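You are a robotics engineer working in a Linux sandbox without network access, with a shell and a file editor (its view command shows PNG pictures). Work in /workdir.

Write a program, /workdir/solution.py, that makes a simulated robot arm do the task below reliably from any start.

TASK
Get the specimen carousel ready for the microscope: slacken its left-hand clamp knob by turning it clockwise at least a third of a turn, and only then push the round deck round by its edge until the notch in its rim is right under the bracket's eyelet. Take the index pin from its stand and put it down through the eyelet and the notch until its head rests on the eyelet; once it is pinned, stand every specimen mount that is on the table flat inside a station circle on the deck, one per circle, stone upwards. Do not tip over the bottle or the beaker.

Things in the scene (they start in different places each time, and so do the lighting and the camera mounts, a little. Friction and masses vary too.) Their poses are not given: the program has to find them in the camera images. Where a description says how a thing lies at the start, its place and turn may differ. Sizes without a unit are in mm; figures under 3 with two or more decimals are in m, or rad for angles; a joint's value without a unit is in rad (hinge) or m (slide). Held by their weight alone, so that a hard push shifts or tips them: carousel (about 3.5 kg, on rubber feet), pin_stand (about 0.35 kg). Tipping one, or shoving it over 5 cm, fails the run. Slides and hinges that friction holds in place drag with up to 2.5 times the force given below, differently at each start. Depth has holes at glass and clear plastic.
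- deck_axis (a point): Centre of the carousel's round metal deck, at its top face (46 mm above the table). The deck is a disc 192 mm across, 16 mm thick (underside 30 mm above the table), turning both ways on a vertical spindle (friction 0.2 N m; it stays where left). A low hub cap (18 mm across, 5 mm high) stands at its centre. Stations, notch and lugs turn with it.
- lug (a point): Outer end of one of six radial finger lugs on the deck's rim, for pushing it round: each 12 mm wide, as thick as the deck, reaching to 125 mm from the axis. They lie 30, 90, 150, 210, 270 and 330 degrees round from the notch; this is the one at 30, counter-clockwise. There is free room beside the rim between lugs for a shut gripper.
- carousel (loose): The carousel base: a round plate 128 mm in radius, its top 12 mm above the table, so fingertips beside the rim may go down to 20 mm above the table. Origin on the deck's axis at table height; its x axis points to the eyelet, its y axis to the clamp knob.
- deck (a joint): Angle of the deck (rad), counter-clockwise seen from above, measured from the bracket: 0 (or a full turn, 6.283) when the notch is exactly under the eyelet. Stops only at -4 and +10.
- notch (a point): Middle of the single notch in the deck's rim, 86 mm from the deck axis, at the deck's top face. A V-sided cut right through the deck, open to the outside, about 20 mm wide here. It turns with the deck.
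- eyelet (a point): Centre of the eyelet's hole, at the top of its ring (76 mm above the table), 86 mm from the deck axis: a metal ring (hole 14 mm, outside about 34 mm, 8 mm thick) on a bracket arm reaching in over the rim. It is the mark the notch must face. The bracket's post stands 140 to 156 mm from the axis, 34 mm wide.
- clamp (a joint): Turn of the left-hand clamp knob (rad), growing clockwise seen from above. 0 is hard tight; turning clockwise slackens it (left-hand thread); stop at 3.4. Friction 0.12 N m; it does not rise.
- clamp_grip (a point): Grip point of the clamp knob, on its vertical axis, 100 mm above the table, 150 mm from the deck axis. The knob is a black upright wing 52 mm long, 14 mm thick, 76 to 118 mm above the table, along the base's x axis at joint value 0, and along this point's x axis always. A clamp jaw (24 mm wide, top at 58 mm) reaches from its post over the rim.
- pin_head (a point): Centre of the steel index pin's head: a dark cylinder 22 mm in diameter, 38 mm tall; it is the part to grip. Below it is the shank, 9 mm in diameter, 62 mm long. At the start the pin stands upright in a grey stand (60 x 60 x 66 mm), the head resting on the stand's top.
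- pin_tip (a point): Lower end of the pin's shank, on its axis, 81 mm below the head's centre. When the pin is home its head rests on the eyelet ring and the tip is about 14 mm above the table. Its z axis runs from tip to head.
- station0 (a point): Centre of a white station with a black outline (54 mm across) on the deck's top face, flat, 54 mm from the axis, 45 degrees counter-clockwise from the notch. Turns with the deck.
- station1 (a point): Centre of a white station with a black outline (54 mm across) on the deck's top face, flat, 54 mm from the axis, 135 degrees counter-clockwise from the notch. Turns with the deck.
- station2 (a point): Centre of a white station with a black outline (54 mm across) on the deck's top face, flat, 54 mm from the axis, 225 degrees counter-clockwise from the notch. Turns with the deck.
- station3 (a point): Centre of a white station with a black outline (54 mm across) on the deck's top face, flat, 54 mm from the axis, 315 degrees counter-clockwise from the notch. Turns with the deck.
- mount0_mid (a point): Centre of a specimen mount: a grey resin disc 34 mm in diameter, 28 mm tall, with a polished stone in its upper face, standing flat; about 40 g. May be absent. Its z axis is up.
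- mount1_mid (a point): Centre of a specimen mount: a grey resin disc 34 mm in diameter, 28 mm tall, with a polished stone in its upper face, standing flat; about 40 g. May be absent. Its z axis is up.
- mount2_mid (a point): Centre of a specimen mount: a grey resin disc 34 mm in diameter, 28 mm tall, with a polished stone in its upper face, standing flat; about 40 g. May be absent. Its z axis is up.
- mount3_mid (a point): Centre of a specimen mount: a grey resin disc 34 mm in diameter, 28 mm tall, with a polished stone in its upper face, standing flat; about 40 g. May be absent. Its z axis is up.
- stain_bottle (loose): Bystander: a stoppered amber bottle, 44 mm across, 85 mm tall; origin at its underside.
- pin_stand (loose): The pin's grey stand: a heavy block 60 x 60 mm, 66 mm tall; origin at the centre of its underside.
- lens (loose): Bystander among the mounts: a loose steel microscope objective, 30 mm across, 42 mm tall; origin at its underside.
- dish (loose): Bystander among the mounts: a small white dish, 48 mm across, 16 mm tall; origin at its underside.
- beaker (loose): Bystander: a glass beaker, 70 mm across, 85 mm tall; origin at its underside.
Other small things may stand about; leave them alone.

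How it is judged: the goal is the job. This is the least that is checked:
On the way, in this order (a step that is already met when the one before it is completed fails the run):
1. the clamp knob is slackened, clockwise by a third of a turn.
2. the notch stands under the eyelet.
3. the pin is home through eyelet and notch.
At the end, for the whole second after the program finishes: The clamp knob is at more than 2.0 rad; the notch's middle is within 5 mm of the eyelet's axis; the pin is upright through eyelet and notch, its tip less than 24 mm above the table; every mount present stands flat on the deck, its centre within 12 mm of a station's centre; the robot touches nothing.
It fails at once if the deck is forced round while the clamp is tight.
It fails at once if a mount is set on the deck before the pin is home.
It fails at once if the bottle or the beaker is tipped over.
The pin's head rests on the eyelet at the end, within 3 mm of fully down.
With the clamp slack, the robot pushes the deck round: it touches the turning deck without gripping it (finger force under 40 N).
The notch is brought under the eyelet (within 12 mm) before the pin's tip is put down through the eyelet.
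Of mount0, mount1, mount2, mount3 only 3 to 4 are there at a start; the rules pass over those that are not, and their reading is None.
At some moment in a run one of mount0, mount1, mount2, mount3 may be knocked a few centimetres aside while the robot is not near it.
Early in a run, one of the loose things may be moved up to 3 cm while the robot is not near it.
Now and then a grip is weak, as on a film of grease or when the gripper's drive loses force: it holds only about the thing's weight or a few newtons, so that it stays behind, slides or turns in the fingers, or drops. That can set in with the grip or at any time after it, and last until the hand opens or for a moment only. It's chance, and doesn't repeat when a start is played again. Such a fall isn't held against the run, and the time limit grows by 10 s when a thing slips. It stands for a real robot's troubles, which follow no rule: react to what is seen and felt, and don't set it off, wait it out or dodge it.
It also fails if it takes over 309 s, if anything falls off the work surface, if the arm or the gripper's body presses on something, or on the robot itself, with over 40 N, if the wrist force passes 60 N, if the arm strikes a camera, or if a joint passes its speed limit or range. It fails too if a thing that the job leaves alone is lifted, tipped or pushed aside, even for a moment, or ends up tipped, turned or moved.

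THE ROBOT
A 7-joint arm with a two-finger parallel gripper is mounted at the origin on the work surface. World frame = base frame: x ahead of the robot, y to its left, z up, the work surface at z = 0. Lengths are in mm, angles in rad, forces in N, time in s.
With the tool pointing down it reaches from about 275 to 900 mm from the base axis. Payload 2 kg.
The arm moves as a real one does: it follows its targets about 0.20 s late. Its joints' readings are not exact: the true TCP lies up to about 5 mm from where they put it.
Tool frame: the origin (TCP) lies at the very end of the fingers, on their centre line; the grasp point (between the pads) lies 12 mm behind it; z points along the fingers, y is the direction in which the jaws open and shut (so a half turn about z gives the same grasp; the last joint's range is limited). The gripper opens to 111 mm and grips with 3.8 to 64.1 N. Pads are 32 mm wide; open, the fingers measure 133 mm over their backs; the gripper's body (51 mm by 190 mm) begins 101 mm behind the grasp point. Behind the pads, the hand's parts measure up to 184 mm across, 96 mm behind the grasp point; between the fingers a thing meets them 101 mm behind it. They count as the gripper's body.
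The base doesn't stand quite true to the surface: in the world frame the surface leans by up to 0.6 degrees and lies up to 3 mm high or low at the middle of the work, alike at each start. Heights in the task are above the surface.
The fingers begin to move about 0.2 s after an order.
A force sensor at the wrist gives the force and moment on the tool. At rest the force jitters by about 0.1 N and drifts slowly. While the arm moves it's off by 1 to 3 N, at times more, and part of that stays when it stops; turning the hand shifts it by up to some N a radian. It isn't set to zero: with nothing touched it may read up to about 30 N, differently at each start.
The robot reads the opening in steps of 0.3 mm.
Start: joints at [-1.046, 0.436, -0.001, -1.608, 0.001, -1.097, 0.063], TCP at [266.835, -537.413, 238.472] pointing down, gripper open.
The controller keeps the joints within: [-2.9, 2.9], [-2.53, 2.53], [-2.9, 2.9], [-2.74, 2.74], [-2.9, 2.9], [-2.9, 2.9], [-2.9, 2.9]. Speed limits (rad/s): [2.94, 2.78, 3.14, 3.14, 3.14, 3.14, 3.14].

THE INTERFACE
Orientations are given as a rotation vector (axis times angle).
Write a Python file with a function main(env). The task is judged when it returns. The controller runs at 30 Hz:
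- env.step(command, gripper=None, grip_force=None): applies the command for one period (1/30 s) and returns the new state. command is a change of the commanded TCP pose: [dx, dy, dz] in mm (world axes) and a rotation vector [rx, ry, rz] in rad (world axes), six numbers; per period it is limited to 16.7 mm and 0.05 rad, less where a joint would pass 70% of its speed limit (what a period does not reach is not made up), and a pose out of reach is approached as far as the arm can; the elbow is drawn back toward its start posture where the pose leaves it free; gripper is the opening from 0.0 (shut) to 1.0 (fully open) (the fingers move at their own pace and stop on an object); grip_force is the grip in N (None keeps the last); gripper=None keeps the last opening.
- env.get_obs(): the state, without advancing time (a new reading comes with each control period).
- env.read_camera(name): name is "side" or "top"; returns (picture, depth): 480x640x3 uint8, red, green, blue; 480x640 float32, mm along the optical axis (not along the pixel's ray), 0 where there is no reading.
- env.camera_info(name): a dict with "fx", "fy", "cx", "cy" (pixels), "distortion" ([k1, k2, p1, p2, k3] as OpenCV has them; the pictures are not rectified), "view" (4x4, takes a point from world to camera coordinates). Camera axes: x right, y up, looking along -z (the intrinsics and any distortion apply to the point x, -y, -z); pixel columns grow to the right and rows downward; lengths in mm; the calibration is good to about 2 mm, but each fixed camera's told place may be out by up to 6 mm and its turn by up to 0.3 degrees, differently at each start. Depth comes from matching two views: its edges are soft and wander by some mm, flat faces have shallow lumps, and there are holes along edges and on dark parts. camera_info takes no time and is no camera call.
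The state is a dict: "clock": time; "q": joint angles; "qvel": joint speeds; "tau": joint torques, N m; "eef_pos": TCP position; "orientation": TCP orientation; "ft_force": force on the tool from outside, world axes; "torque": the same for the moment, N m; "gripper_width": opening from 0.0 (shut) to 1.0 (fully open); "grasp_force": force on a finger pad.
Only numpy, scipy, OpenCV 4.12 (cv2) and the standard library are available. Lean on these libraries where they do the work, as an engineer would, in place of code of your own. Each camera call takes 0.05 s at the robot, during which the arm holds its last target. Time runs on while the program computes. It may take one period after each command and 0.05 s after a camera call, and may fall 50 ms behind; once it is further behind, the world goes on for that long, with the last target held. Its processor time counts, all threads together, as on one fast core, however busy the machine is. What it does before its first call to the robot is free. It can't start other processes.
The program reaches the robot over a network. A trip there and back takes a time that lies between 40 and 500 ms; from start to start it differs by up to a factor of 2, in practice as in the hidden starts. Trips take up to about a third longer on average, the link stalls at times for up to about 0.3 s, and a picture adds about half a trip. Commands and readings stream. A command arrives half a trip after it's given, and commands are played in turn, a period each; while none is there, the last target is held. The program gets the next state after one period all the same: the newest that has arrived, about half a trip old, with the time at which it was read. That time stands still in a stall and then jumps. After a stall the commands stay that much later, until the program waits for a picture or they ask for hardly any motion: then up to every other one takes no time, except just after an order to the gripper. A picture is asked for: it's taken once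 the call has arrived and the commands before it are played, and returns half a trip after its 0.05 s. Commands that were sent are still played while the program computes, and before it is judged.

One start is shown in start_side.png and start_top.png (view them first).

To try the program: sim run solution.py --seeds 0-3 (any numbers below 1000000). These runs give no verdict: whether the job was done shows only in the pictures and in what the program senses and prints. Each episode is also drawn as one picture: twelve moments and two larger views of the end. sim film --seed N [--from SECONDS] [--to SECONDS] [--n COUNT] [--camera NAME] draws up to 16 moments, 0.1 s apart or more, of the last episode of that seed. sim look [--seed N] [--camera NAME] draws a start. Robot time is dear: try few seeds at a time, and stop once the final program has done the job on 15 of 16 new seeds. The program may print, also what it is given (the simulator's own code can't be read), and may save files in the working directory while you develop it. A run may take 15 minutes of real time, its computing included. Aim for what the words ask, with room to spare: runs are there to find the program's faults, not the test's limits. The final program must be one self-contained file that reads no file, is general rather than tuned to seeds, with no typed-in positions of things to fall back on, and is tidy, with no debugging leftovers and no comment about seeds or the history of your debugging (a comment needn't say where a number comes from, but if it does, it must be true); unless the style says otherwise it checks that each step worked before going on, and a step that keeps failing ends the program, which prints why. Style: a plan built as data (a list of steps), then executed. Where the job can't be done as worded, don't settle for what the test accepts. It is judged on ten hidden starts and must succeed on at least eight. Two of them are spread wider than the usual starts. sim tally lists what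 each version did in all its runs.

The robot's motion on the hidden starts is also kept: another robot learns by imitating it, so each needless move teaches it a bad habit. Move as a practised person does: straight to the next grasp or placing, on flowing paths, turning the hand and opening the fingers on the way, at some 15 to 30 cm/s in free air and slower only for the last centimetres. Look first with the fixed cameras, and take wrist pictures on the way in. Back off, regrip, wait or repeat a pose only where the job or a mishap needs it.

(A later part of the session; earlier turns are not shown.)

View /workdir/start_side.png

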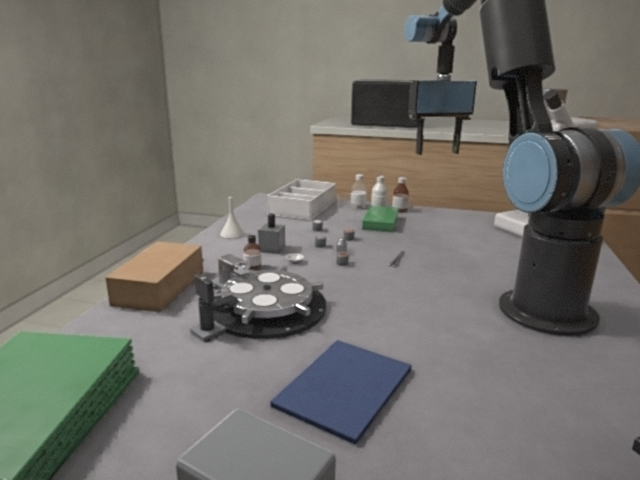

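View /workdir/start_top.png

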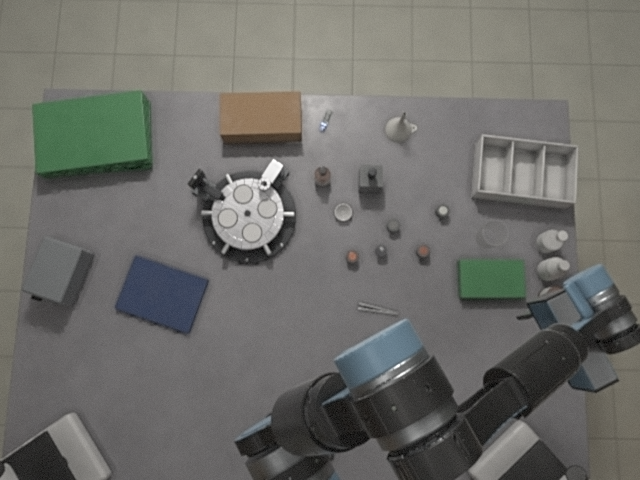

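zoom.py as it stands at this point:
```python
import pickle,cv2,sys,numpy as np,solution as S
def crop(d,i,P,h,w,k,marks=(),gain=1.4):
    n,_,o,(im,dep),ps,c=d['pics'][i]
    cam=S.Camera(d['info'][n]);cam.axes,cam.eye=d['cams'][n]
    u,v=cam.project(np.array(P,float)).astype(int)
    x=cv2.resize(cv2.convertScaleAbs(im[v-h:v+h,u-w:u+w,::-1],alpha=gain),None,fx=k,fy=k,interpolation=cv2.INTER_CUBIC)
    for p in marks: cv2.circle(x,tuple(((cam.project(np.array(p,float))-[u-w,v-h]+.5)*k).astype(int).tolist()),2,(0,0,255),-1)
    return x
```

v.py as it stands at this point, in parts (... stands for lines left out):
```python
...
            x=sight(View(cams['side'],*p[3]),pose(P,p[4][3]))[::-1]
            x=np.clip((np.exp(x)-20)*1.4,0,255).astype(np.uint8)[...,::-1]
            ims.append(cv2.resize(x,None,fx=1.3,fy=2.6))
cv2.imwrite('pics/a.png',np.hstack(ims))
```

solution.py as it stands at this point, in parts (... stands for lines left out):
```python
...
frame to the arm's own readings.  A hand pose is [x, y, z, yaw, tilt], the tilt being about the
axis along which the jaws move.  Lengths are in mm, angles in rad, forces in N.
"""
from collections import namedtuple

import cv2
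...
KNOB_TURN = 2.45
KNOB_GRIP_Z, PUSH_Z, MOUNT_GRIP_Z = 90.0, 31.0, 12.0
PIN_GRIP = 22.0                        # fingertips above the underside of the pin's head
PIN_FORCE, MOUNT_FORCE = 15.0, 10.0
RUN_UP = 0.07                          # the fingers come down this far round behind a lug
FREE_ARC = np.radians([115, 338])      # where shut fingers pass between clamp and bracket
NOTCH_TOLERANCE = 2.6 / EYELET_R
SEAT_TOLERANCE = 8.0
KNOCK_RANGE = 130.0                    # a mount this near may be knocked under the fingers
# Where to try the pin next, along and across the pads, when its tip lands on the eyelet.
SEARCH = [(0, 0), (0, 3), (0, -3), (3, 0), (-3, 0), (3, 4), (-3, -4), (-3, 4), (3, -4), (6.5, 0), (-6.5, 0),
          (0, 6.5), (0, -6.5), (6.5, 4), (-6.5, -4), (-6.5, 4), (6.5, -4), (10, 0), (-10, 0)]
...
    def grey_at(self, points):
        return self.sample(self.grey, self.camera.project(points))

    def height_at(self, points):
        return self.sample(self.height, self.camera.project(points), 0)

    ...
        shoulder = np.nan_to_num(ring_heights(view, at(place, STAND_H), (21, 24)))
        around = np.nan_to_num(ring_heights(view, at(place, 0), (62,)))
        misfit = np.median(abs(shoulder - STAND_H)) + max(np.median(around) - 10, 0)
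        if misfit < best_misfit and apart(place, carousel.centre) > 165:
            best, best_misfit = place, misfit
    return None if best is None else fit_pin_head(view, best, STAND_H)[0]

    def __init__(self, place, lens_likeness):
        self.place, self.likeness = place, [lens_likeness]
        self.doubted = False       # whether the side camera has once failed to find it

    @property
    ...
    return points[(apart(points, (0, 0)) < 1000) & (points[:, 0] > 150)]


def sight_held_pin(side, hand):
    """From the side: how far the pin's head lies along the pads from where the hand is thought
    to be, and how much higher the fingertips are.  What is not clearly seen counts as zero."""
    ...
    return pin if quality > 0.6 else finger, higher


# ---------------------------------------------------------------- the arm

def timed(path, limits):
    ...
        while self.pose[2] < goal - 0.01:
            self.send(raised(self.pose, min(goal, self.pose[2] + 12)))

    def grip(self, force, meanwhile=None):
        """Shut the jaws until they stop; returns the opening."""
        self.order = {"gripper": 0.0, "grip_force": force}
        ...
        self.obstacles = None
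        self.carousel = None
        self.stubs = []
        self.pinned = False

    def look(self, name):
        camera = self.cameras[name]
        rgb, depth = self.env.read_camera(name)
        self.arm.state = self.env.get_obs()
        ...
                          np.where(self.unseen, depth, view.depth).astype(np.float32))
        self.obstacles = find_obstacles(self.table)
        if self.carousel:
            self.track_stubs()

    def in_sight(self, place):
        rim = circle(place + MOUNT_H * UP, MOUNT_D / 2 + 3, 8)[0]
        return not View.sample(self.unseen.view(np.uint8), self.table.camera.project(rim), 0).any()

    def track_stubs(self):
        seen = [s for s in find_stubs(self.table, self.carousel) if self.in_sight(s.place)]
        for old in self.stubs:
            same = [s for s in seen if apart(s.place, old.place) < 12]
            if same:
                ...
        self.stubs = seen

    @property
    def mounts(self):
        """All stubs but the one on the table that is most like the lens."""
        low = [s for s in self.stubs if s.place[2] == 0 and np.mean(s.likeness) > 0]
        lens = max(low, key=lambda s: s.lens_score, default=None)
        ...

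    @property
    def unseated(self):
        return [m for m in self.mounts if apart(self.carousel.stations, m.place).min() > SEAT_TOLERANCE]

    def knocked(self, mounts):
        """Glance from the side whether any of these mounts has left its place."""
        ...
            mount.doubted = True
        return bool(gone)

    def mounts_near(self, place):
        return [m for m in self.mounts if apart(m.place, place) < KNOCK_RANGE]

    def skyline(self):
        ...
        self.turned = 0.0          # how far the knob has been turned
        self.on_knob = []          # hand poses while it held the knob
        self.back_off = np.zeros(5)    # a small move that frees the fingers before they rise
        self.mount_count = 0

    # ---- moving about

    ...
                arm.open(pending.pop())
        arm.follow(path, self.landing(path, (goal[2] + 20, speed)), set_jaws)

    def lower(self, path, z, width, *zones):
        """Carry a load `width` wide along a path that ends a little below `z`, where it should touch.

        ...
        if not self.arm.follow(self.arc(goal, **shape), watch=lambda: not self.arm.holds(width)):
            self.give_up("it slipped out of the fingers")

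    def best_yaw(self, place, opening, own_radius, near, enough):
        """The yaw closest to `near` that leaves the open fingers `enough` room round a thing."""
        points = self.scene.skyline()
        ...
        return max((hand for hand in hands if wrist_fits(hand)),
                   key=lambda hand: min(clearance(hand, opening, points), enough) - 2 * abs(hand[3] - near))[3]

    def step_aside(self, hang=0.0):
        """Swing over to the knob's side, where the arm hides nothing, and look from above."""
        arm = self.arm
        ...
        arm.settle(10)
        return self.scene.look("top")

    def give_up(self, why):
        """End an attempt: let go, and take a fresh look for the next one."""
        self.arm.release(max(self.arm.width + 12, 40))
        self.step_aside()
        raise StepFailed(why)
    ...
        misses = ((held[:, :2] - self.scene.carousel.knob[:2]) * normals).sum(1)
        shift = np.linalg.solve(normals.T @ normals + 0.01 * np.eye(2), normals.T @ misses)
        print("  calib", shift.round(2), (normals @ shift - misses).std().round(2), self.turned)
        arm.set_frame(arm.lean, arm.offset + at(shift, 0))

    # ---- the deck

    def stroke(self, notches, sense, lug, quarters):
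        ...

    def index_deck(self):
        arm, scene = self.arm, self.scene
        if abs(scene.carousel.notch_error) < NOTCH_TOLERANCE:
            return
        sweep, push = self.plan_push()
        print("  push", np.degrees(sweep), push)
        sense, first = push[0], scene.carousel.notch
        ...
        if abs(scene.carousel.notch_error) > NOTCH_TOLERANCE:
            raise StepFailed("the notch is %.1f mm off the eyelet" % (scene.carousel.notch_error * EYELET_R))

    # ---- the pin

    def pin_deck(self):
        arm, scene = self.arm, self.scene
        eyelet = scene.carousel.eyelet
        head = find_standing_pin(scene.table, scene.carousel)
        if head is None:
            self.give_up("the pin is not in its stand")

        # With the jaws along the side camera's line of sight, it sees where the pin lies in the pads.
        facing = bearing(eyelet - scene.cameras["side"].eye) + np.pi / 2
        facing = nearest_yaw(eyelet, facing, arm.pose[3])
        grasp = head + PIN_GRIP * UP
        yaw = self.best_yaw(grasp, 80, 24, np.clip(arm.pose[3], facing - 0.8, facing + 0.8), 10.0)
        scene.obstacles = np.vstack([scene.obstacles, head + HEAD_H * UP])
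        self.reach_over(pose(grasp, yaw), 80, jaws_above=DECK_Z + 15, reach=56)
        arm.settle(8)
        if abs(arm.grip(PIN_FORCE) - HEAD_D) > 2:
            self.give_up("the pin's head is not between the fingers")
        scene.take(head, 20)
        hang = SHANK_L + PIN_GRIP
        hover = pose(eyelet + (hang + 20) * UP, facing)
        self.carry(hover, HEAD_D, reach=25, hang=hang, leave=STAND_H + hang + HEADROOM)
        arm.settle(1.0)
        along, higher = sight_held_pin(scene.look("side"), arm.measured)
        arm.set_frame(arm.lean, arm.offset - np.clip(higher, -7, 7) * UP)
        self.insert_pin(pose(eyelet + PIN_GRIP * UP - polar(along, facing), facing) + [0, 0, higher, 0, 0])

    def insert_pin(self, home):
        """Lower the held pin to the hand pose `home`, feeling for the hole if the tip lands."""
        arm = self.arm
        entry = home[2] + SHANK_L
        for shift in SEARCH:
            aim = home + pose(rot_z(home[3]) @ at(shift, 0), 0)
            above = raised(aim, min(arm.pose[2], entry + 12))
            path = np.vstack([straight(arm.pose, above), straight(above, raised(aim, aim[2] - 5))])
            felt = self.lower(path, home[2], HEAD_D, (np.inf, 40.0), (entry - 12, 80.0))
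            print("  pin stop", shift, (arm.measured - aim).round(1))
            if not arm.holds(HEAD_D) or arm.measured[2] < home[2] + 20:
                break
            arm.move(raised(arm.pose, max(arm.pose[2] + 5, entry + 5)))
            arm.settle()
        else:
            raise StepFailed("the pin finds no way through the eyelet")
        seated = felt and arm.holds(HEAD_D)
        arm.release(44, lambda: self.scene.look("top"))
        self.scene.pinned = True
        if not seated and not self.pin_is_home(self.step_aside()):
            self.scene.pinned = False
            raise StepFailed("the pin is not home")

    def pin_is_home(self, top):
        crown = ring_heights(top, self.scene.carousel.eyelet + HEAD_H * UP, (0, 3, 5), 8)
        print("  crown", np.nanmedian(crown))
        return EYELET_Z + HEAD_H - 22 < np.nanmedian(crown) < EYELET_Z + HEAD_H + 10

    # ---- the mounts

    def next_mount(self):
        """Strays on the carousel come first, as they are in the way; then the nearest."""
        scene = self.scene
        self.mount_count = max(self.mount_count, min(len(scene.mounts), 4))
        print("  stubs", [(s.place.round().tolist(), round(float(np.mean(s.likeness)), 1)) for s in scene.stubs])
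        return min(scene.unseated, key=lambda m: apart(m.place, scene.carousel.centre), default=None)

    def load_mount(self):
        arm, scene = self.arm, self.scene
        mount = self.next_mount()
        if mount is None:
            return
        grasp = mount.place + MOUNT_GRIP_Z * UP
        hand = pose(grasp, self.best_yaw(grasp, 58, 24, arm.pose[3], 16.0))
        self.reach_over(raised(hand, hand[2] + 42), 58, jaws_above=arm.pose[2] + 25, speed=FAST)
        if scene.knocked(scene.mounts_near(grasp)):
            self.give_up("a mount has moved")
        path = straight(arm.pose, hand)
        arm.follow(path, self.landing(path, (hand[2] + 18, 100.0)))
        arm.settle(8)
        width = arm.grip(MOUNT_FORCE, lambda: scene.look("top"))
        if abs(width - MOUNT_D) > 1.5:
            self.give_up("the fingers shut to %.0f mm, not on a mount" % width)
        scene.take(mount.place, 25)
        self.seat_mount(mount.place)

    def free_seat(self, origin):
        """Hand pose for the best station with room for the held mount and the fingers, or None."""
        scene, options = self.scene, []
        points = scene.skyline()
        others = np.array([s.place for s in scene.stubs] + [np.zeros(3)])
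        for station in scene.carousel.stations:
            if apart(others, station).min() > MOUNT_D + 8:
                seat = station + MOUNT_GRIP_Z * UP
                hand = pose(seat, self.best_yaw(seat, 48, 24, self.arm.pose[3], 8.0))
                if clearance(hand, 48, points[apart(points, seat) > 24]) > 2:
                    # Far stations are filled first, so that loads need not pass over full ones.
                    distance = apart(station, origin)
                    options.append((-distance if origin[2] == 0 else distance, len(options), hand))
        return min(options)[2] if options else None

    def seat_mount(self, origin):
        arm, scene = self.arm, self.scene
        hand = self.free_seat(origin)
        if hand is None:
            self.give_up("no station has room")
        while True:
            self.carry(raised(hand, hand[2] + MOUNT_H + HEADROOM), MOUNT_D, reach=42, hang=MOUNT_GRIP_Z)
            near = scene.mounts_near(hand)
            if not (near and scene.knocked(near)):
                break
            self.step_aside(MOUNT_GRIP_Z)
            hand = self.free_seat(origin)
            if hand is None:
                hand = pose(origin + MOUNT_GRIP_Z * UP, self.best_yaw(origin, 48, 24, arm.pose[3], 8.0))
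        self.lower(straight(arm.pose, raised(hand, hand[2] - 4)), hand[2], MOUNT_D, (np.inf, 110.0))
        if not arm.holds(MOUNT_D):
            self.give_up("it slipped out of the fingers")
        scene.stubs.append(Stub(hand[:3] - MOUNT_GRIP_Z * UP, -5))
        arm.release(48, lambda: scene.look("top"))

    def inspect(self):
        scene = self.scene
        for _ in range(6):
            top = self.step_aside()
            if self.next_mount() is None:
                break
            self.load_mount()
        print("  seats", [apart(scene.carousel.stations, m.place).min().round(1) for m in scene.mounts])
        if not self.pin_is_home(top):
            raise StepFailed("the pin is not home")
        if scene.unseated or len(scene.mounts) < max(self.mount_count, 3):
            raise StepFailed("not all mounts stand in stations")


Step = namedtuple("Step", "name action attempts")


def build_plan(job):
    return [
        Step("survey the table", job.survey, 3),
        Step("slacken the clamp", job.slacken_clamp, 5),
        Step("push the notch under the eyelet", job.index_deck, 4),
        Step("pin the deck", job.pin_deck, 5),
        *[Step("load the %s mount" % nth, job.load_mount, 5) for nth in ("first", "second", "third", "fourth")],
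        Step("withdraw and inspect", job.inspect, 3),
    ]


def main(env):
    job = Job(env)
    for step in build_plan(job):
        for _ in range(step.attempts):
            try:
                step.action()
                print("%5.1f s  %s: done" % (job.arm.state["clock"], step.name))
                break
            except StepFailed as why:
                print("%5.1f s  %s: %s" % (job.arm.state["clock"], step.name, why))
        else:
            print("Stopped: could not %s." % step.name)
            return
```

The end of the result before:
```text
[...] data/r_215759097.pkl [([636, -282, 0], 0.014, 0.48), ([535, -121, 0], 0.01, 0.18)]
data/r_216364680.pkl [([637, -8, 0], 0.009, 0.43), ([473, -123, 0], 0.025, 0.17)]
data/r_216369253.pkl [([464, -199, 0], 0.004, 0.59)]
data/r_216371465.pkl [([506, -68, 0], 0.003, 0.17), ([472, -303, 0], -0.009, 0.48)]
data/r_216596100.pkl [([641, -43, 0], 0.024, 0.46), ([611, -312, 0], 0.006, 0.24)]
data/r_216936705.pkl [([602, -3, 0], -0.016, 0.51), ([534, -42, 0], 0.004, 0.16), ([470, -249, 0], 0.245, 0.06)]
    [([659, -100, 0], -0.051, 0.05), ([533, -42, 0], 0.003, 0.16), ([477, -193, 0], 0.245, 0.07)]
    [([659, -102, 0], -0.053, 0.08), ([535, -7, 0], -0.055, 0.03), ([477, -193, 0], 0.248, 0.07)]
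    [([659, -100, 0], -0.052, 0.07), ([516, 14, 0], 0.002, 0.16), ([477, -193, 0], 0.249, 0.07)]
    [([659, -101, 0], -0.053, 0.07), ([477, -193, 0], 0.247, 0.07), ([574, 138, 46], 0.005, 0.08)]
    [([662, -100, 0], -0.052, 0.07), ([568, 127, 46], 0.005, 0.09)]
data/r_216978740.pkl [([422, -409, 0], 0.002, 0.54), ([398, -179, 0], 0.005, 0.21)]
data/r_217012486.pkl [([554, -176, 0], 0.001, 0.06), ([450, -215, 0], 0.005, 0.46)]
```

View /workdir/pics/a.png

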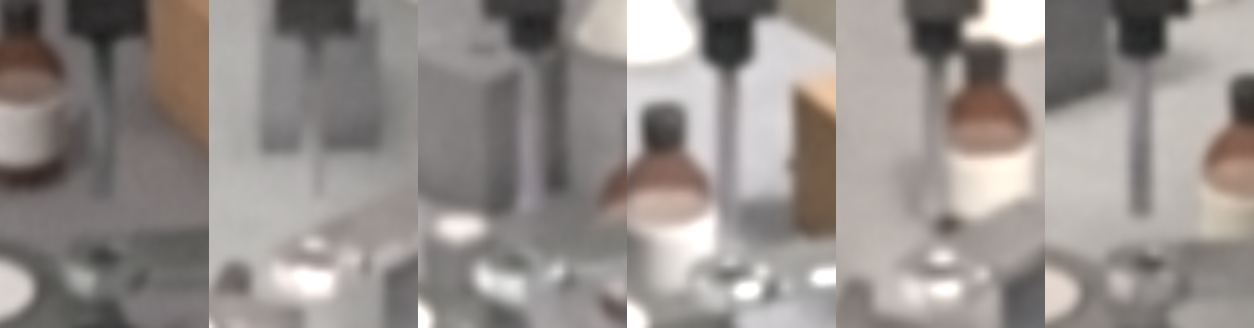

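```bash
cd /workdir; python3 - <<'E'
s=open('solution.py').read()
def cut(a,b,new=''):
    global s
    i=s.index(a);j=s.index(b,i) if b else len(s);s=s[:i]+new+s[j:]
def rep(a,b):
    global s
    assert a in s,a
    s=s.replace(a,b)
cut("def sight_held_pin","# ---------------------------------------------------------------- the arm",'''def fingertip_error(side, hand, opening):
    """How much higher the fingertips are than the hand pose says; the jaws lie along the view."""
    eye, along = side.camera.eye, polar(1.0, hand[3])
    toward = polar(1.0, hand[3] + np.pi / 2)
    toward *= np.sign(toward @ (eye - hand[:3]))
    left = np.cross(toward, UP)
    back = hand[:3] + toward * (opening / 2 + FINGER_THICK)

    def sides(p):
        tip = back + p[0] * along
        return dark(flanks(tip + 10 * UP, tip + 45 * UP, p[1], eye, 12))
    (aside, half), side_quality = side.fit(sides, [0, PAD_HALF], [4, 1])

    def corners(p):
        tip = back + aside * along + p[0] * UP
        return dark(join(line(tip + 14.5 * left, tip + 12 * left, 4), line(tip - 12 * left, tip - 14.5 * left, 4)))
    (higher,), quality = side.fit(corners, [0], [5], (4, 2, 1.5))
    print("  finger %.1f half %.1f higher %.1f q %.2f %.2f" % (aside, half, higher, side_quality, quality))
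    if min(side_quality, quality) < 0.3:
        return None
    return np.clip(higher - np.clip(PAD_HALF - half, 0, 2), -9, 7)    # blur shrinks dark shapes


def sight_held_pin(side, hand):
    """The underside of the held pin's head and the pin's tilt, both in the plane of the pads."""
    along = polar(1.0, hand[3])

    def in_plane(u, z):
        return hand[:3] + np.asarray(u)[..., None] * along + np.asarray(z)[..., None] * UP

    # The head is a dark block that shows below the fingers, lighter on both sides and beneath.
    u, z = (grid.ravel()[:, None] for grid in np.meshgrid(np.arange(-22, 22.1, 0.5), np.arange(-42, -9.0)))

    def mean_grey(across, up):
        across, up = (grid.ravel() for grid in np.meshgrid(across, up))
        return side.grey_at(in_plane(u + across, z + up)).mean(1)
    head = mean_grey([-9, -5, 0, 5, 9], [0, 3])
    contrast = [np.minimum(mean_grey(across, up) - head, 0.8) for across, up in (
        ([-14.5, -12.5], [0, 3]), ([12.5, 14.5], [0, 3]), ([-8, 8], [-6, -8]))]
    score = np.min(contrast, axis=0) + np.sum(contrast, axis=0) / 3
    if score.max() < 0.12:
        return None
    u, z = u[score.argmax(), 0], z[score.argmax(), 0]
    (u, _), _ = side.fit(lambda p: dark(flanks(in_plane(p[0], z), in_plane(p[0], z + 5), p[1], side.camera.eye, 6)),
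                         [u, HEAD_D / 2 - 1], [1.5, 0.7], (1.5, 1.5))

    # The shank is two parallel edges that the depth picture puts in front of the background.
    tilts, down = np.radians(np.arange(-35, 35.1, 0.5))[:, None], np.arange(12.0, 54, 2)

    def shank(across):
        return in_plane(u + down * np.sin(tilts) + across, z - down * np.cos(tilts))
    edges = [np.minimum(np.linalg.norm(side.tone_at(shank(at_edge - 2)) - side.tone_at(shank(at_edge + 2)), axis=-1), 0.2)
             for at_edge in (-SHANK_D / 2, SHANK_D / 2)]
    depth = side.sample(side.depth, side.camera.project(shank(0)), 0)
    in_front = ((depth == 0) | (abs(depth - (shank(0) - side.camera.eye) @ side.camera.axes[:, 2]) < 50)).mean(1)
    evidence = (np.minimum(*edges) + 0.02).mean(1) * in_front
    plumb = evidence[abs(tilts[:, 0]) < 0.02].max()
    tilt = tilts[evidence.argmax(), 0] if evidence.max() > 1.4 * plumb + 0.01 else 0.0
    print("  head u %.1f z %.1f score %.2f tilt %.1f best %.1f ev %.3f %.3f" % (u, z, score.max(), np.degrees(tilt), np.degrees(tilts[evidence.argmax(), 0]), evidence.max(), plumb))
    return in_plane(u, z), tilt


def find_lying_pin(view, before, carousel):
    """The fallen pin, by what is new since the view `before`: its head's middle and its shank's bearing."""
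    scale = view.camera.focal[0] / view.camera.eye[2]
    grown = np.nan_to_num(view.height - before.height)
    changed = np.minimum(np.linalg.norm(view.tone - before.tone, axis=-1), 0.6)
    turns = np.radians(np.arange(0, 360, 4.0))
    smooth = cv2.blur(grown, (int(16 * scale) | 1,) * 2)
    rows, cols = np.nonzero((smooth == cv2.dilate(smooth, np.ones((7, 7)))) & (smooth > 8) & (smooth < 32))
    best = (0.5, None, None)
    for row, col in zip(rows, cols):
        floor = DECK_Z if before.height[row, col] > DECK_Z - 10 else 0.0
        place = view.camera.on_plane(row, col, floor + HEAD_D / 2)
        if not 260 < apart(place, (0, 0)) < 900 or (floor and apart(place, carousel.centre) > DECK_R):
            continue
        shifts = polar(np.array([[0.0], [4], [8]]), np.arange(8) * np.pi / 4).reshape(-1, 3)

        def mean_over(image, xs, ys):
            points = [(x, y, 0) for x in xs for y in ys]
            return np.array([swept(lambda p: view.sample(image, view.camera.project(p)), place + shift, points, turns)
                             for shift in shifts]).mean(2)
        shank = range(26, 80, 8)
        darker = before.grey - view.grey
        score = (np.minimum(mean_over(darker, (-15, -5, 5, 15), (-7, 7)), 0.5)
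                 + 2 * (mean_over(changed, shank, (-2, 2)) - mean_over(changed, shank, (-10, 10)))
                 + mean_over(grown, shank, (0,)) / 15)
        i, j = np.unravel_index(score.argmax(), score.shape)
        if score[i, j] > best[0]:
            best = (score[i, j], place + shifts[i], turns[j])
    if best[1] is None:
        return None

    def outline(p):
        h, r, end = HEAD_H / 2, HEAD_D / 2, HEAD_H / 2 + SHANK_L
        points, tangents = join(*[line((x0, y0, 0), (x1, y1, 0), n) for x0, y0, x1, y1, n in (
            (-h, -r, h, -r, 10), (h, r, -h, r, 10), (-h, r - 2, -h, 2 - r, 12), (end, -3, end, 3, 4),
            (h + 4, -SHANK_D / 2, end, -SHANK_D / 2, 10), (end, SHANK_D / 2, h + 4, SHANK_D / 2, 10))])
        return points @ rot_z(p[2]).T + at(p, best[1][2]), tangents @ rot_z(p[2]).T
    params, quality = view.fit(outline, [*best[1][:2], best[2]], [5, 5, 0.1], (2.5, 1.5, 1.5), signed=False)
    print("  lying pin", best, params, quality)
    return at(params, best[1][2]), params[2]


def warmth(view, points, carousel):
    """How much redder some points are than the white stations; bare resin is bluer than they."""
    rims = join(*[circle(s, 21.5, 12) for s in carousel.stations])[0]
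    tone = np.median(view.tone_at(points).reshape(-1, 3), axis=0) - np.median(view.tone_at(rims), axis=0)
    return tone[0] - tone[2]


def shows_stone(view, centre, across, up, carousel):
    """Whether the mount's face about a centre, spanned by two unit vectors, is the one with the stone."""
    angles = np.arange(12)[:, None] * np.pi / 6
    ring = np.cos(angles) * across + np.sin(angles) * up
    face = centre + np.array([3, 6, 9])[:, None, None] * ring
    brighter = np.median(view.grey_at(face)) - np.median(view.grey_at(centre + 15.5 * ring))
    print("  stone", round(warmth(view, face, carousel), 3), round(brighter, 2))
    return warmth(view, face, carousel) > -0.03 or brighter > 0.3


''')
rep('''    def height_at(self''','''    def tone_at(self, points):
        pixels = self.camera.project(points)
        return np.stack([self.sample(self.tone[..., k], pixels) for k in range(3)], -1)

    def height_at(self''')
rep("        if misfit < best_misfit and apart(place, carousel.centre) > 165:","        whole = np.mean(abs(shoulder - STAND_H) < 12) > 0.6\n        if whole and misfit < best_misfit and apart(place, carousel.centre) > 165:")
rep('''        self.doubted = False ''','''        self.fallen = False        # whether it lies on its side or stands stone downwards
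        self.doubted = False ''')
cut("        for old in self.stubs:","    @property\n    def mounts",'''        for stub in seen:
            old = next((s for s in self.stubs if apart(s.place, stub.place) < 12), None)
            if old:
                stub.likeness += old.likeness
                stub.doubted = old.doubted
            if self.dropped and (old is None or old.fallen):
                stub.fallen = not shows_stone(self.table, stub.place + MOUNT_H * UP, *np.eye(3)[:2], self.carousel)
        self.stubs = seen + [s for s in self.stubs
                             if not self.in_sight(s.place) and all(apart(s.place, t.place) > 22 for t in seen)]

''')
rep("        self.pinned = False\n\n    def look","        self.pinned = False\n        self.dropped = False       # whether a mount has been let fall, and so may lie any way up\n\n    def look")
rep("if apart(self.carousel.stations, m.place).min() > SEAT_TOLERANCE]","\n                if m.fallen or apart(self.carousel.stations, m.place).min() > SEAT_TOLERANCE]")
rep("self.mounts \n","self.mounts\n")
rep('''            self.track_stubs()
''','''            self.track_stubs()
            if self.pinned:
                self.pinned = self.pin_is_home() or not self.in_sight(self.carousel.eyelet + 10 * UP)

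    def pin_is_home(self):
        crown = ring_heights(self.table, self.carousel.eyelet + HEAD_H * UP, (0, 3, 5), 8)
        crown = np.median(np.nan_to_num(crown, nan=EYELET_Z + HEAD_H))
        return -19 < crown - EYELET_Z - HEAD_H < 8
''')
rep('''    def grip(self, force''','''    def squeeze(self, force):
        self.order = {"grip_force": force}

    def grip(self, force''')
rep("PIN_FORCE, MOUNT_FORCE = 15.0, 10.0","PIN_FORCE, MOUNT_FORCE = 15.0, 10.0\nFEELING_FORCE, PIVOT_FORCE = 7.0, 3.8  # grips in which the pin can slide, and swing\nTUMBLE_TILT = np.radians(35)           # the hand leans this far each way to tip a mount over")
cut("# Where to try the pin next","\nUP = ",'''# Where to try the pin, along and across the pads, if its tip keeps landing on the eyelet.
SEARCH = [(0, 0), (0, 3), (0, -3), (0, 5.5), (0, -5.5), (3, 1.5), (-3, 1.5), (3, -1.5), (-3, -1.5)]
''')
rep("        self.mount_count = 0\n","""        self.slack = False
        self.height_known = False  # whether the side camera has seen how high the fingertips are
        self.before_pin = None     # the top view from before the pin was taken
        self.mount_count = 3
        self.inspected = False
""")
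rep("        arm.set_frame(arm.lean, arm.offset + at(shift, 0))\n","        arm.set_frame(arm.lean, arm.offset + at(shift, 0))\n        self.slack = True\n")
rep('''        if abs(scene.carousel.notch_error) < NOTCH_TOLERANCE:
            return
''','')
cut("    def lower(","    def best_yaw(",'''    def lower(self, path, width, feel_below, *zones):
        """Take a load `width` wide down a path until it touches or is lost.

        Returns whether a touch was felt; in a weak grip the load just slides up the fingers.
        """
        arm = self.arm
        touch = Touch(arm, feel_below, 3.5)

        def watch():
            return touch() or not arm.holds(width)
        if arm.follow(path, self.landing(path, *zones), watch):
            arm.wait(lambda: watch() or arm.measured[2] < path[-1, 2] + 1, 1.0)
        if arm.holds(width):
            arm.yield_to_contact()
        print("  lower", touch.felt, (arm.measured[2] - path[-1, 2]).round(1), round(arm.state["grasp_force"], 1))
        return touch.felt

    def carry(self, goal, width, **shape):
        if not self.arm.follow(self.arc(goal, **shape), watch=lambda: not self.arm.holds(width)):
            self.give_up("it slipped out of the fingers", dropped=width != HEAD_D)

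''')
cut("    def best_yaw(","    def step_aside",'''    def room(self, hand, opening, own_radius):
        """Least gap between the hand and all but the thing it is placed around."""
        points = self.scene.skyline()
        distance = apart(points, hand)
        return clearance(hand, opening, points[(distance > own_radius) & (distance < 130)])

    def best_hand(self, place, opening, near, enough):
        """The upright hand pose, its yaw closest to `near`, with `enough` room round a thing."""
        points = self.scene.skyline()
        distance = apart(points, place)
        points = points[(distance > OWN_RADIUS) & (distance < 130)]
        hands = [pose(place, near + turn) for turn in np.radians(np.arange(-180, 180, 7.5))]
        return max((hand for hand in hands if wrist_fits(hand)),
                   key=lambda hand: min(clearance(hand, opening, points), enough) - 2 * abs(hand[3] - near))

''')
rep("KNOCK_RANGE = ","OWN_RADIUS = 24.0                      # a mount or the pin's head, with its soft edge in the depth\nKNOCK_RANGE = ")
rep('''    def give_up(self, why):
        """End an attempt: let go, and take a fresh look for the next one."""
''','''    def give_up(self, why, dropped=False):
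        """End an attempt: let go, and take a fresh look for the next one."""
        self.scene.dropped |= dropped
''')
cut("    # ---- the pin\n",None,'''    # ---- the pin

    def facing_side_camera(self, place):
        """The yaw that lays the jaws along the side camera's line of sight."""
        yaw = bearing(place - self.scene.cameras["side"].eye) + np.pi / 2
        return nearest_yaw(place, yaw, self.arm.pose[3])

    def correct_height(self, side):
        if not self.height_known:
            higher = fingertip_error(side, self.arm.measured, self.arm.width)
            if higher is not None:
                self.arm.set_frame(self.arm.lean, self.arm.offset - higher * UP)
                self.height_known = True

    def pin_deck(self):
        arm, scene = self.arm, self.scene
        eyelet = scene.carousel.eyelet
        head = find_standing_pin(scene.table, scene.carousel)
        hang, leave = self.take_fallen_pin() if head is None else self.take_standing_pin(head)
        self.carry(pose(eyelet + (hang + 20) * UP, self.facing_side_camera(eyelet)), HEAD_D,
                   reach=25, hang=hang, leave=leave + hang + HEADROOM)
        arm.squeeze(FEELING_FORCE)
        arm.settle(1.0)
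        seated = self.insert_pin()
        arm.release(44, lambda: scene.look("top"))
        if not seated:
            self.step_aside()
            if not scene.pin_is_home():
                raise StepFailed("the pin is not home")
        scene.pinned = True

    def take_standing_pin(self, head):
        """Grip the pin in its stand; returns how far it hangs and the height it must be drawn from."""
        arm, scene = self.arm, self.scene
        facing = self.facing_side_camera(scene.carousel.eyelet)
        hand = self.best_hand(head + PIN_GRIP * UP, 80, np.clip(arm.pose[3], facing - 0.8, facing + 0.8), 10.0)
        self.before_pin = scene.table
        scene.obstacles = np.vstack([scene.obstacles, head + HEAD_H * UP])
        self.reach_over(hand, 80, jaws_above=DECK_Z + 15, reach=56)
        arm.settle(8)
        if abs(arm.grip(PIN_FORCE) - HEAD_D) > 2:
            self.give_up("the pin's head is not between the fingers")
        scene.take(head, OWN_RADIUS)
        return SHANK_L + PIN_GRIP, STAND_H

    def take_fallen_pin(self):
        """Grip the lying pin lightly by the very end of its head, so that it swings upright when lifted."""
        arm, scene = self.arm, self.scene
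        self.step_aside()
        found = self.before_pin and find_lying_pin(scene.table, self.before_pin, scene.carousel)
        if not found:
            raise StepFailed("the pin is not to be seen")
        if not self.height_known:
            arm.move(pose(arm.pose, self.facing_side_camera(arm.pose[:3])))
            arm.settle(1.0)
            self.correct_height(scene.look("side"))
        middle, shank = found
        end = middle - polar(HEAD_H / 2, shank)
        grasp = end - polar(PAD_HALF - 8, shank) - 5 * UP
        hand = pose(grasp, nearest_yaw(grasp, shank, arm.pose[3]))
        points = scene.obstacles
        across = (points - middle) @ rot_z(shank)
        others = points[(abs(across[:, 1]) > 17) | (abs(across[:, 0] - SHANK_L / 2) > 58) | (across[:, 2] > 22)]
        if not self.height_known or clearance(hand, 42, others[others[:, 2] > middle[2]]) < 1:
            raise StepFailed("the fingers cannot get at the fallen pin")
        self.reach_over(hand, 42, speed=50.0)
        arm.settle()
        if abs(arm.grip(PIVOT_FORCE) - HEAD_D) > 2:
            self.give_up("the pin's head is not between the fingers")
        hang = SHANK_L + HEAD_H - 6
        arm.move(raised(hand, hand[2] + hang + 15), 90.0)
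        arm.wait(lambda: not arm.holds(HEAD_D), 1.0)
        arm.squeeze(PIN_FORCE)
        scene.obstacles = others
        return hang, middle[2]

    def aim_pin(self):
        """Look at the held pin; returns the hand pose that would have it upright and home."""
        arm, scene = self.arm, self.scene
        side = scene.look("side")
        expected = arm.measured[:3] - PIN_GRIP * UP
        self.correct_height(side)
        hand = arm.measured
        underside, tilt = sight_held_pin(side, hand) or (expected, 0.0)
        righting = Rotation.from_rotvec(tilt * polar(1.0, hand[3] + np.pi / 2))
        return pose(scene.carousel.eyelet - righting.apply(underside - hand[:3]), hand[3], hand[4] + tilt)

    def insert_pin(self):
        """Lower the pin, trying round about if its tip lands; returns whether it was felt to seat."""
        arm = self.arm
        for tries, shift in enumerate(SEARCH):
            home = self.aim_pin()
            if abs(home[4] - arm.pose[4]) > 0.1:
                arm.move(raised(home, home[2] + SHANK_L + 20), 100.0)
                arm.settle(1.0)
                home = self.aim_pin()
            home[:3] += rot_z(home[3]) @ at(shift, 0)
            entry = home[2] + SHANK_L
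            above = raised(home, entry + 10)
            lowest = max(home[2] - 6, EYELET_Z + 5 + PAD_HALF * abs(np.sin(home[4])))
            path = np.vstack([straight(arm.pose, above), straight(above, raised(home, lowest))])
            felt = self.lower(path, HEAD_D, entry + 10, (np.inf, 50.0), (entry + 4, 18.0 if tries else 30.0),
                              (entry - 8, 80.0), (home[2] + 12, 50.0), (home[2] + 3, 25.0))
            print("  pin stop", shift, (arm.measured - home).round(1))
            if not arm.holds(HEAD_D) or arm.measured[2] < home[2] + 6:
                return felt and arm.holds(HEAD_D)
            arm.move(raised(arm.pose, entry + 14), 100.0)
            arm.settle(1.0)
        raise StepFailed("the pin finds no way through the eyelet")

    # ---- the mounts

    def grip_mount(self, place):
        """Shut the jaws on the mount at a place, from wherever there is most room; returns their opening."""
        arm, scene = self.arm, self.scene
        for opening in (58, 48):
            hand = self.best_hand(place + MOUNT_GRIP_Z * UP, opening, arm.pose[3], 16.0)
            room = self.room(hand, opening, OWN_RADIUS)
            if room > 6:
                break
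        if room < 1:
            self.give_up("there is no room for the fingers beside the mount")
        self.reach_over(raised(hand, hand[2] + 42), opening, jaws_above=arm.pose[2] + 25, speed=FAST)
        if scene.knocked(scene.mounts_near(place)):
            self.give_up("a mount has moved")
        path = straight(arm.pose, hand)
        arm.follow(path, self.landing(path, (hand[2] + 18, 100.0)))
        arm.settle(8)
        return arm.grip(MOUNT_FORCE, lambda: scene.look("top"))

    def set_down(self, hand, width):
        """Lower the held mount from straight above a hand pose until it stands."""
        z = hand[2]
        self.lower(straight(self.arm.pose, raised(hand, z - 4)), width, z + 18,
                   (np.inf, 110.0), (z + 14, 55.0), (z + 3, 20.0))
        if not self.arm.holds(width):
            self.give_up("it slipped out of the fingers", dropped=True)

    def free_seat(self, origin):
        """Hand pose at the best station that has room for the held mount and the fingers, or None."""
        scene, options = self.scene, []
        others = np.array([s.place for s in scene.stubs] + [np.zeros(3)])
        for station in scene.carousel.stations:
            if apart(others, station).min() > MOUNT_D + 8:
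                hand = self.best_hand(station + MOUNT_GRIP_Z * UP, 48, self.arm.pose[3], 8.0)
                if self.room(hand, 48, OWN_RADIUS) > 2:
                    # From the table, far stations come first, so that loads need not pass over full ones.
                    distance = apart(station, origin)
                    options.append((-distance if origin[2] == 0 else distance, len(options), hand))
        return min(options)[2] if options else None

    def load_mount(self):
        """Seat one mount.  Strays on the carousel come first, as they are in the way; then the nearest."""
        arm, scene = self.arm, self.scene
        self.inspected = False
        self.mount_count = max(self.mount_count, min(len(scene.mounts), 4))
        print("  stubs", [(s.place.round().tolist(), round(float(np.mean(s.likeness)), 1)) for s in scene.stubs])
        origin = min(scene.unseated, key=lambda m: apart(m.place, scene.carousel.centre)).place
        width = self.grip_mount(origin)
        if abs(width - MOUNT_D) > 1.5:
            self.give_up("the fingers shut to %.0f mm, not on a standing mount" % width)
        scene.take(origin, OWN_RADIUS)
        hand = self.free_seat(origin)
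        if hand is None or not scene.pinned:
            self.give_up("the deck is not ready for the mount")
        while True:
            self.carry(raised(hand, hand[2] + MOUNT_H + HEADROOM), MOUNT_D, reach=42, hang=MOUNT_GRIP_Z)
            near = scene.mounts_near(hand)
            if not (near and scene.knocked(near)):
                break
            self.step_aside(MOUNT_GRIP_Z)
            hand = self.free_seat(origin)
            if hand is None:
                hand = self.best_hand(origin + MOUNT_GRIP_Z * UP, 48, arm.pose[3], 8.0)
        self.set_down(hand, MOUNT_D)
        scene.stubs.append(Stub(hand[:3] - MOUNT_GRIP_Z * UP, -5))
        arm.release(48, lambda: scene.look("top"))

    # ---- a mount that has fallen over

    def open_ground(self):
        """The place on the table with most room for the hand to lean to either side."""
        points = self.scene.skyline()
        places = polar(np.arange(380.0, 561, 20)[:, None], np.radians(np.arange(-40, 41, 2.5))).reshape(-1, 3)
        spare = [cKDTree(points[points[:, 2] > height, :2]).query(places[:, :2])[0] - need
                 for height, need in ((0, 70), (35, 110), (58, 190))]
        return places[np.min(spare, axis=0).argmax()]

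    def tumble(self, place, yaw, sense, lying):
        """Give the mount a quarter turn that brings up the face toward sense * the hand's x axis."""
        arm = self.arm

        def hand(height, tilt):
            return pose(place + height * UP + 3 * polar(np.sin(tilt), yaw, np.cos(tilt)), yaw, tilt)
        tilt = sense * TUMBLE_TILT
        start, end = hand((MOUNT_D if lying else MOUNT_H) / 2, tilt), hand(20, -tilt)
        arm.open(56)
        arm.move(raised(arm.pose, 60))
        arm.move(raised(start, 60))
        arm.move(start, 60.0)
        arm.settle()
        if abs(arm.grip(MOUNT_FORCE) - MOUNT_D) > 2:
            arm.release(56)
            arm.move(raised(arm.pose, 60))
            self.give_up("the fallen mount is not between the fingers")
        arm.move(raised(start, 36), 100.0)
        arm.move(raised(end, 36), 150.0)
        arm.settle(3)
        self.set_down(end, MOUNT_D)
        arm.release(56)
        return place + polar(5 * sense, yaw)

    def right_mount(self):
        """Take a fallen mount to open ground, feel how it lies, and tip it over until the stone is up."""
        arm, scene = self.arm, self.scene
        origin = next(m for m in scene.mounts if m.fallen).place
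        width = self.grip_mount(origin)
        if not MOUNT_H - 2 < width < np.hypot(MOUNT_D, MOUNT_H):
            self.give_up("the fingers shut to %.0f mm, not on a mount" % width)
        scene.take(origin, OWN_RADIUS + 4)
        place = self.open_ground()
        grasp = place + MOUNT_GRIP_Z * UP
        yaw = nearest_yaw(place, bearing(place) + np.pi / 2, arm.pose[3])
        square = yaw + np.pi / 2 * np.sign(bearing(place) - yaw)

        # It is laid down with its axis, if that is level, along the way the hand can lean.
        by_faces = width < MOUNT_H + 2
        hand = pose(grasp, square if by_faces else yaw)
        self.carry(raised(hand, 45), width, reach=42, hang=MOUNT_GRIP_Z)
        self.set_down(hand, width)
        arm.release(56)
        if not by_faces:
            arm.move(raised(hand, 50))
            arm.move(pose(at(place, 50), square))
            arm.move(pose(grasp, square), 100.0)
            arm.settle()
            width = arm.grip(FEELING_FORCE)
            arm.release(56)
            if width > MOUNT_D + 2:
                self.give_up("the fallen mount lies askew")
        lying = width < MOUNT_H + 2
        arm.move(raised(arm.pose, 75))
        arm.move(pose(at(place, 75), yaw))
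        if lying:
            toward = np.sign(polar(1.0, yaw) @ (scene.cameras["side"].eye - place))
            face = place + polar(toward * MOUNT_H / 2, yaw, MOUNT_D / 2)
            stone_seen = shows_stone(scene.look("side"), face, polar(1.0, yaw + np.pi / 2), UP, scene.carousel)
            self.tumble(place, yaw, toward if stone_seen else -toward, lying=True)
        else:
            self.tumble(self.tumble(place, yaw, 1, lying=False), yaw, 1, lying=True)
        arm.move(raised(arm.pose, 70))
        self.step_aside()

    # ---- last look

    def inspect(self):
        """Withdraw and look.  What is seen amiss reopens the step that puts it right."""
        scene = self.scene
        self.step_aside()
        print("  seats", [apart(scene.carousel.stations, m.place).min().round(1) for m in scene.mounts])
        if len(scene.mounts) < self.mount_count:
            raise StepFailed("only %d mounts are to be seen" % len(scene.mounts))
        self.inspected = True


# ---------------------------------------------------------------- the plan

Step = namedtuple("Step", "name action is_done tries")


def build_plan(job):
    scene = job.scene
    return [
        Step("survey the table", job.survey, lambda: scene.carousel is not None, 3),
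        Step("slacken the clamp", job.slacken_clamp, lambda: job.slack, 5),
        Step("push the notch under the eyelet", job.index_deck,
             lambda: abs(scene.carousel.notch_error) < NOTCH_TOLERANCE, 4),
        Step("pin the deck", job.pin_deck, lambda: scene.pinned, 5),
        Step("stand a fallen mount up", job.right_mount, lambda: not any(m.fallen for m in scene.mounts), 6),
        Step("load a mount", job.load_mount, lambda: not scene.unseated, 12),
        Step("withdraw and inspect", job.inspect, lambda: job.inspected, 5),
    ]


def main(env):
    """Always take the first step of the plan whose goal does not hold."""
    job = Job(env)
    plan = build_plan(job)
    tried, trouble = Counter(), "its goal is not reached"
    while step := next((step for step in plan if not step.is_done()), None):
        if tried[step.name] == step.tries:
            print("Stopped: could not %s: %s." % (step.name, trouble))
            return
        tried[step.name] += 1
        try:
            step.action()
            outcome = "done"
        except StepFailed as why:
            outcome = trouble = str(why)
        print("%5.1f s  %s: %s" % (job.arm.state["clock"], step.name, outcome))
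    print("The carousel is ready, with %d mounts." % len(job.scene.mounts))
''')
rep("import namedtuple","import Counter, namedtuple")
open('solution.py','w').write(s)
E
cat > v.py <<'E'
from zoom import *
import glob,time
from solution import *
np.set_printoptions(precision=2,suppress=True,linewidth=220)
r=[]
for f in sorted(glob.glob('data/r_*')):
    d=pickle.load(open(f,'rb'));ps=d['pics'];cams={}
    for n in d['info']: cams[n]=S.Camera(d['info'][n]);cams[n].axes,cams[n].eye=d['cams'][n]
    c=S.Carousel(**ps[2][5]);print(f,[find_standing_pin(View(cams['top'],*p[3]),c) is not None for p in ps if p[0]=='top'])
    for k,p in enumerate(ps):
        if p[0]=='side' and k>2 and p[4][2]>150 and apart(p[4],c.eyelet)<12:
            P=d['frame'][0].inv().apply(p[2]['eef_pos']-d['frame'][1]);t=time.process_time()
            x=sight_held_pin(View(cams['side'],*p[3]),pose(P,p[4][3]));print(x,time.process_time()-t)
    if '6978740' in f or '7012486' in f:
        i=[i for i,p in enumerate(ps) if p[0]=='top' and p[4][2]>170 and i>2][0];t=time.process_time()
        m,a=find_lying_pin(View(cams['top'],*ps[i][3]),View(cams['top'],*ps[3][3]),c);print(time.process_time()-t)
        r.append(crop(d,i,m+polar(30,a),25,35,10,[m+polar(x,a)+polar(y,a+np.pi/2) for x,y in((-19,11),(-19,-11),(19,11),(19,-11),(81,0))]))
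cv2.imwrite('pics/a.png',np.hstack(r))
E
python3 v.py
```

View /workdir/pics/a.png

```text
data/r_215752748.pkl [True, True, True, True, False, False, False, False, False, False, False]
  head u -3.8 z -15.0 score 0.58 tilt 6.5 best 6.5 ev 0.127 0.063
(array([634.22, 284.7 , 157.46]), np.float64(0.11344640137963143)) 0.028284768000000016
data/r_215759097.pkl [True, True, True, True, False, False, False, False, False, False, False]
  head u 5.7 z -13.0 score 0.35 tilt -9.5 best -9.5 ev 0.082 0.027
(array([590.24, 191.42, 159.35]), np.float64(-0.16580627893946132)) 0.030427401000000076
data/r_216364680.pkl [True, True, True, True, False, False, True, False, False, True, False, False, False, False]
  head u 4.1 z -13.0 score 1.03 tilt 0.0 best -2.0 ev 0.211 0.210
(array([614.17, 137.11, 161.7 ]), 0.0) 0.029810930000000013
data/r_216369253.pkl [True, True, True, True, False, True, False, False, False, False, False, False, False, False]
data/r_216371465.pkl [True, True, True, True, False, False, True, False, False, False, False, True, False, True]
  head u -1.6 z -22.0 score 1.60 tilt 0.0 best -2.5 ev 0.210 0.202
(array([674.91, 187.88, 157.43]), 0.0) 0.030547680999999827
data/r_216596100.pkl [True, True, True, True, True, False, False, False, False, False, False, False, False, False, False, False, True, False, False]
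  head u -1.7 z -16.0 score 1.46 tilt 0.0 best -1.5 ev 0.159 0.159
(array([633.76, 149.84, 161.45]), 0.0) 0.030872406999999935
data/r_216936705.pkl [True, True, True, True, False, False, False, False, False, False, False, False, False, False, False]
  head u -1.4 z -16.0 score 1.12 tilt 0.0 best 0.5 ev 0.164 0.164
(array([613.68, 200.63, 159.08]), 0.0) 0.029263086999999466
data/r_216978740.pkl [True, True, True, True, False, False, False, False, False]
  lying pin (np.float32(53.83077), array([267.51, 278.2 ,  11.  ]), np.float64(2.234021442552742)) [268.4  277.97   2.23] 0.0
0.8234870160000005
data/r_217012486.pkl [True, True, True, True, False, False, True, False, True]
  lying pin (np.float32(54.366253), array([ 91.16, 301.41,  11.  ]), np.float64(2.443460952792061)) [ 94.32 299.94   2.45] 0.017857142857142856
1.4801948280000001
```

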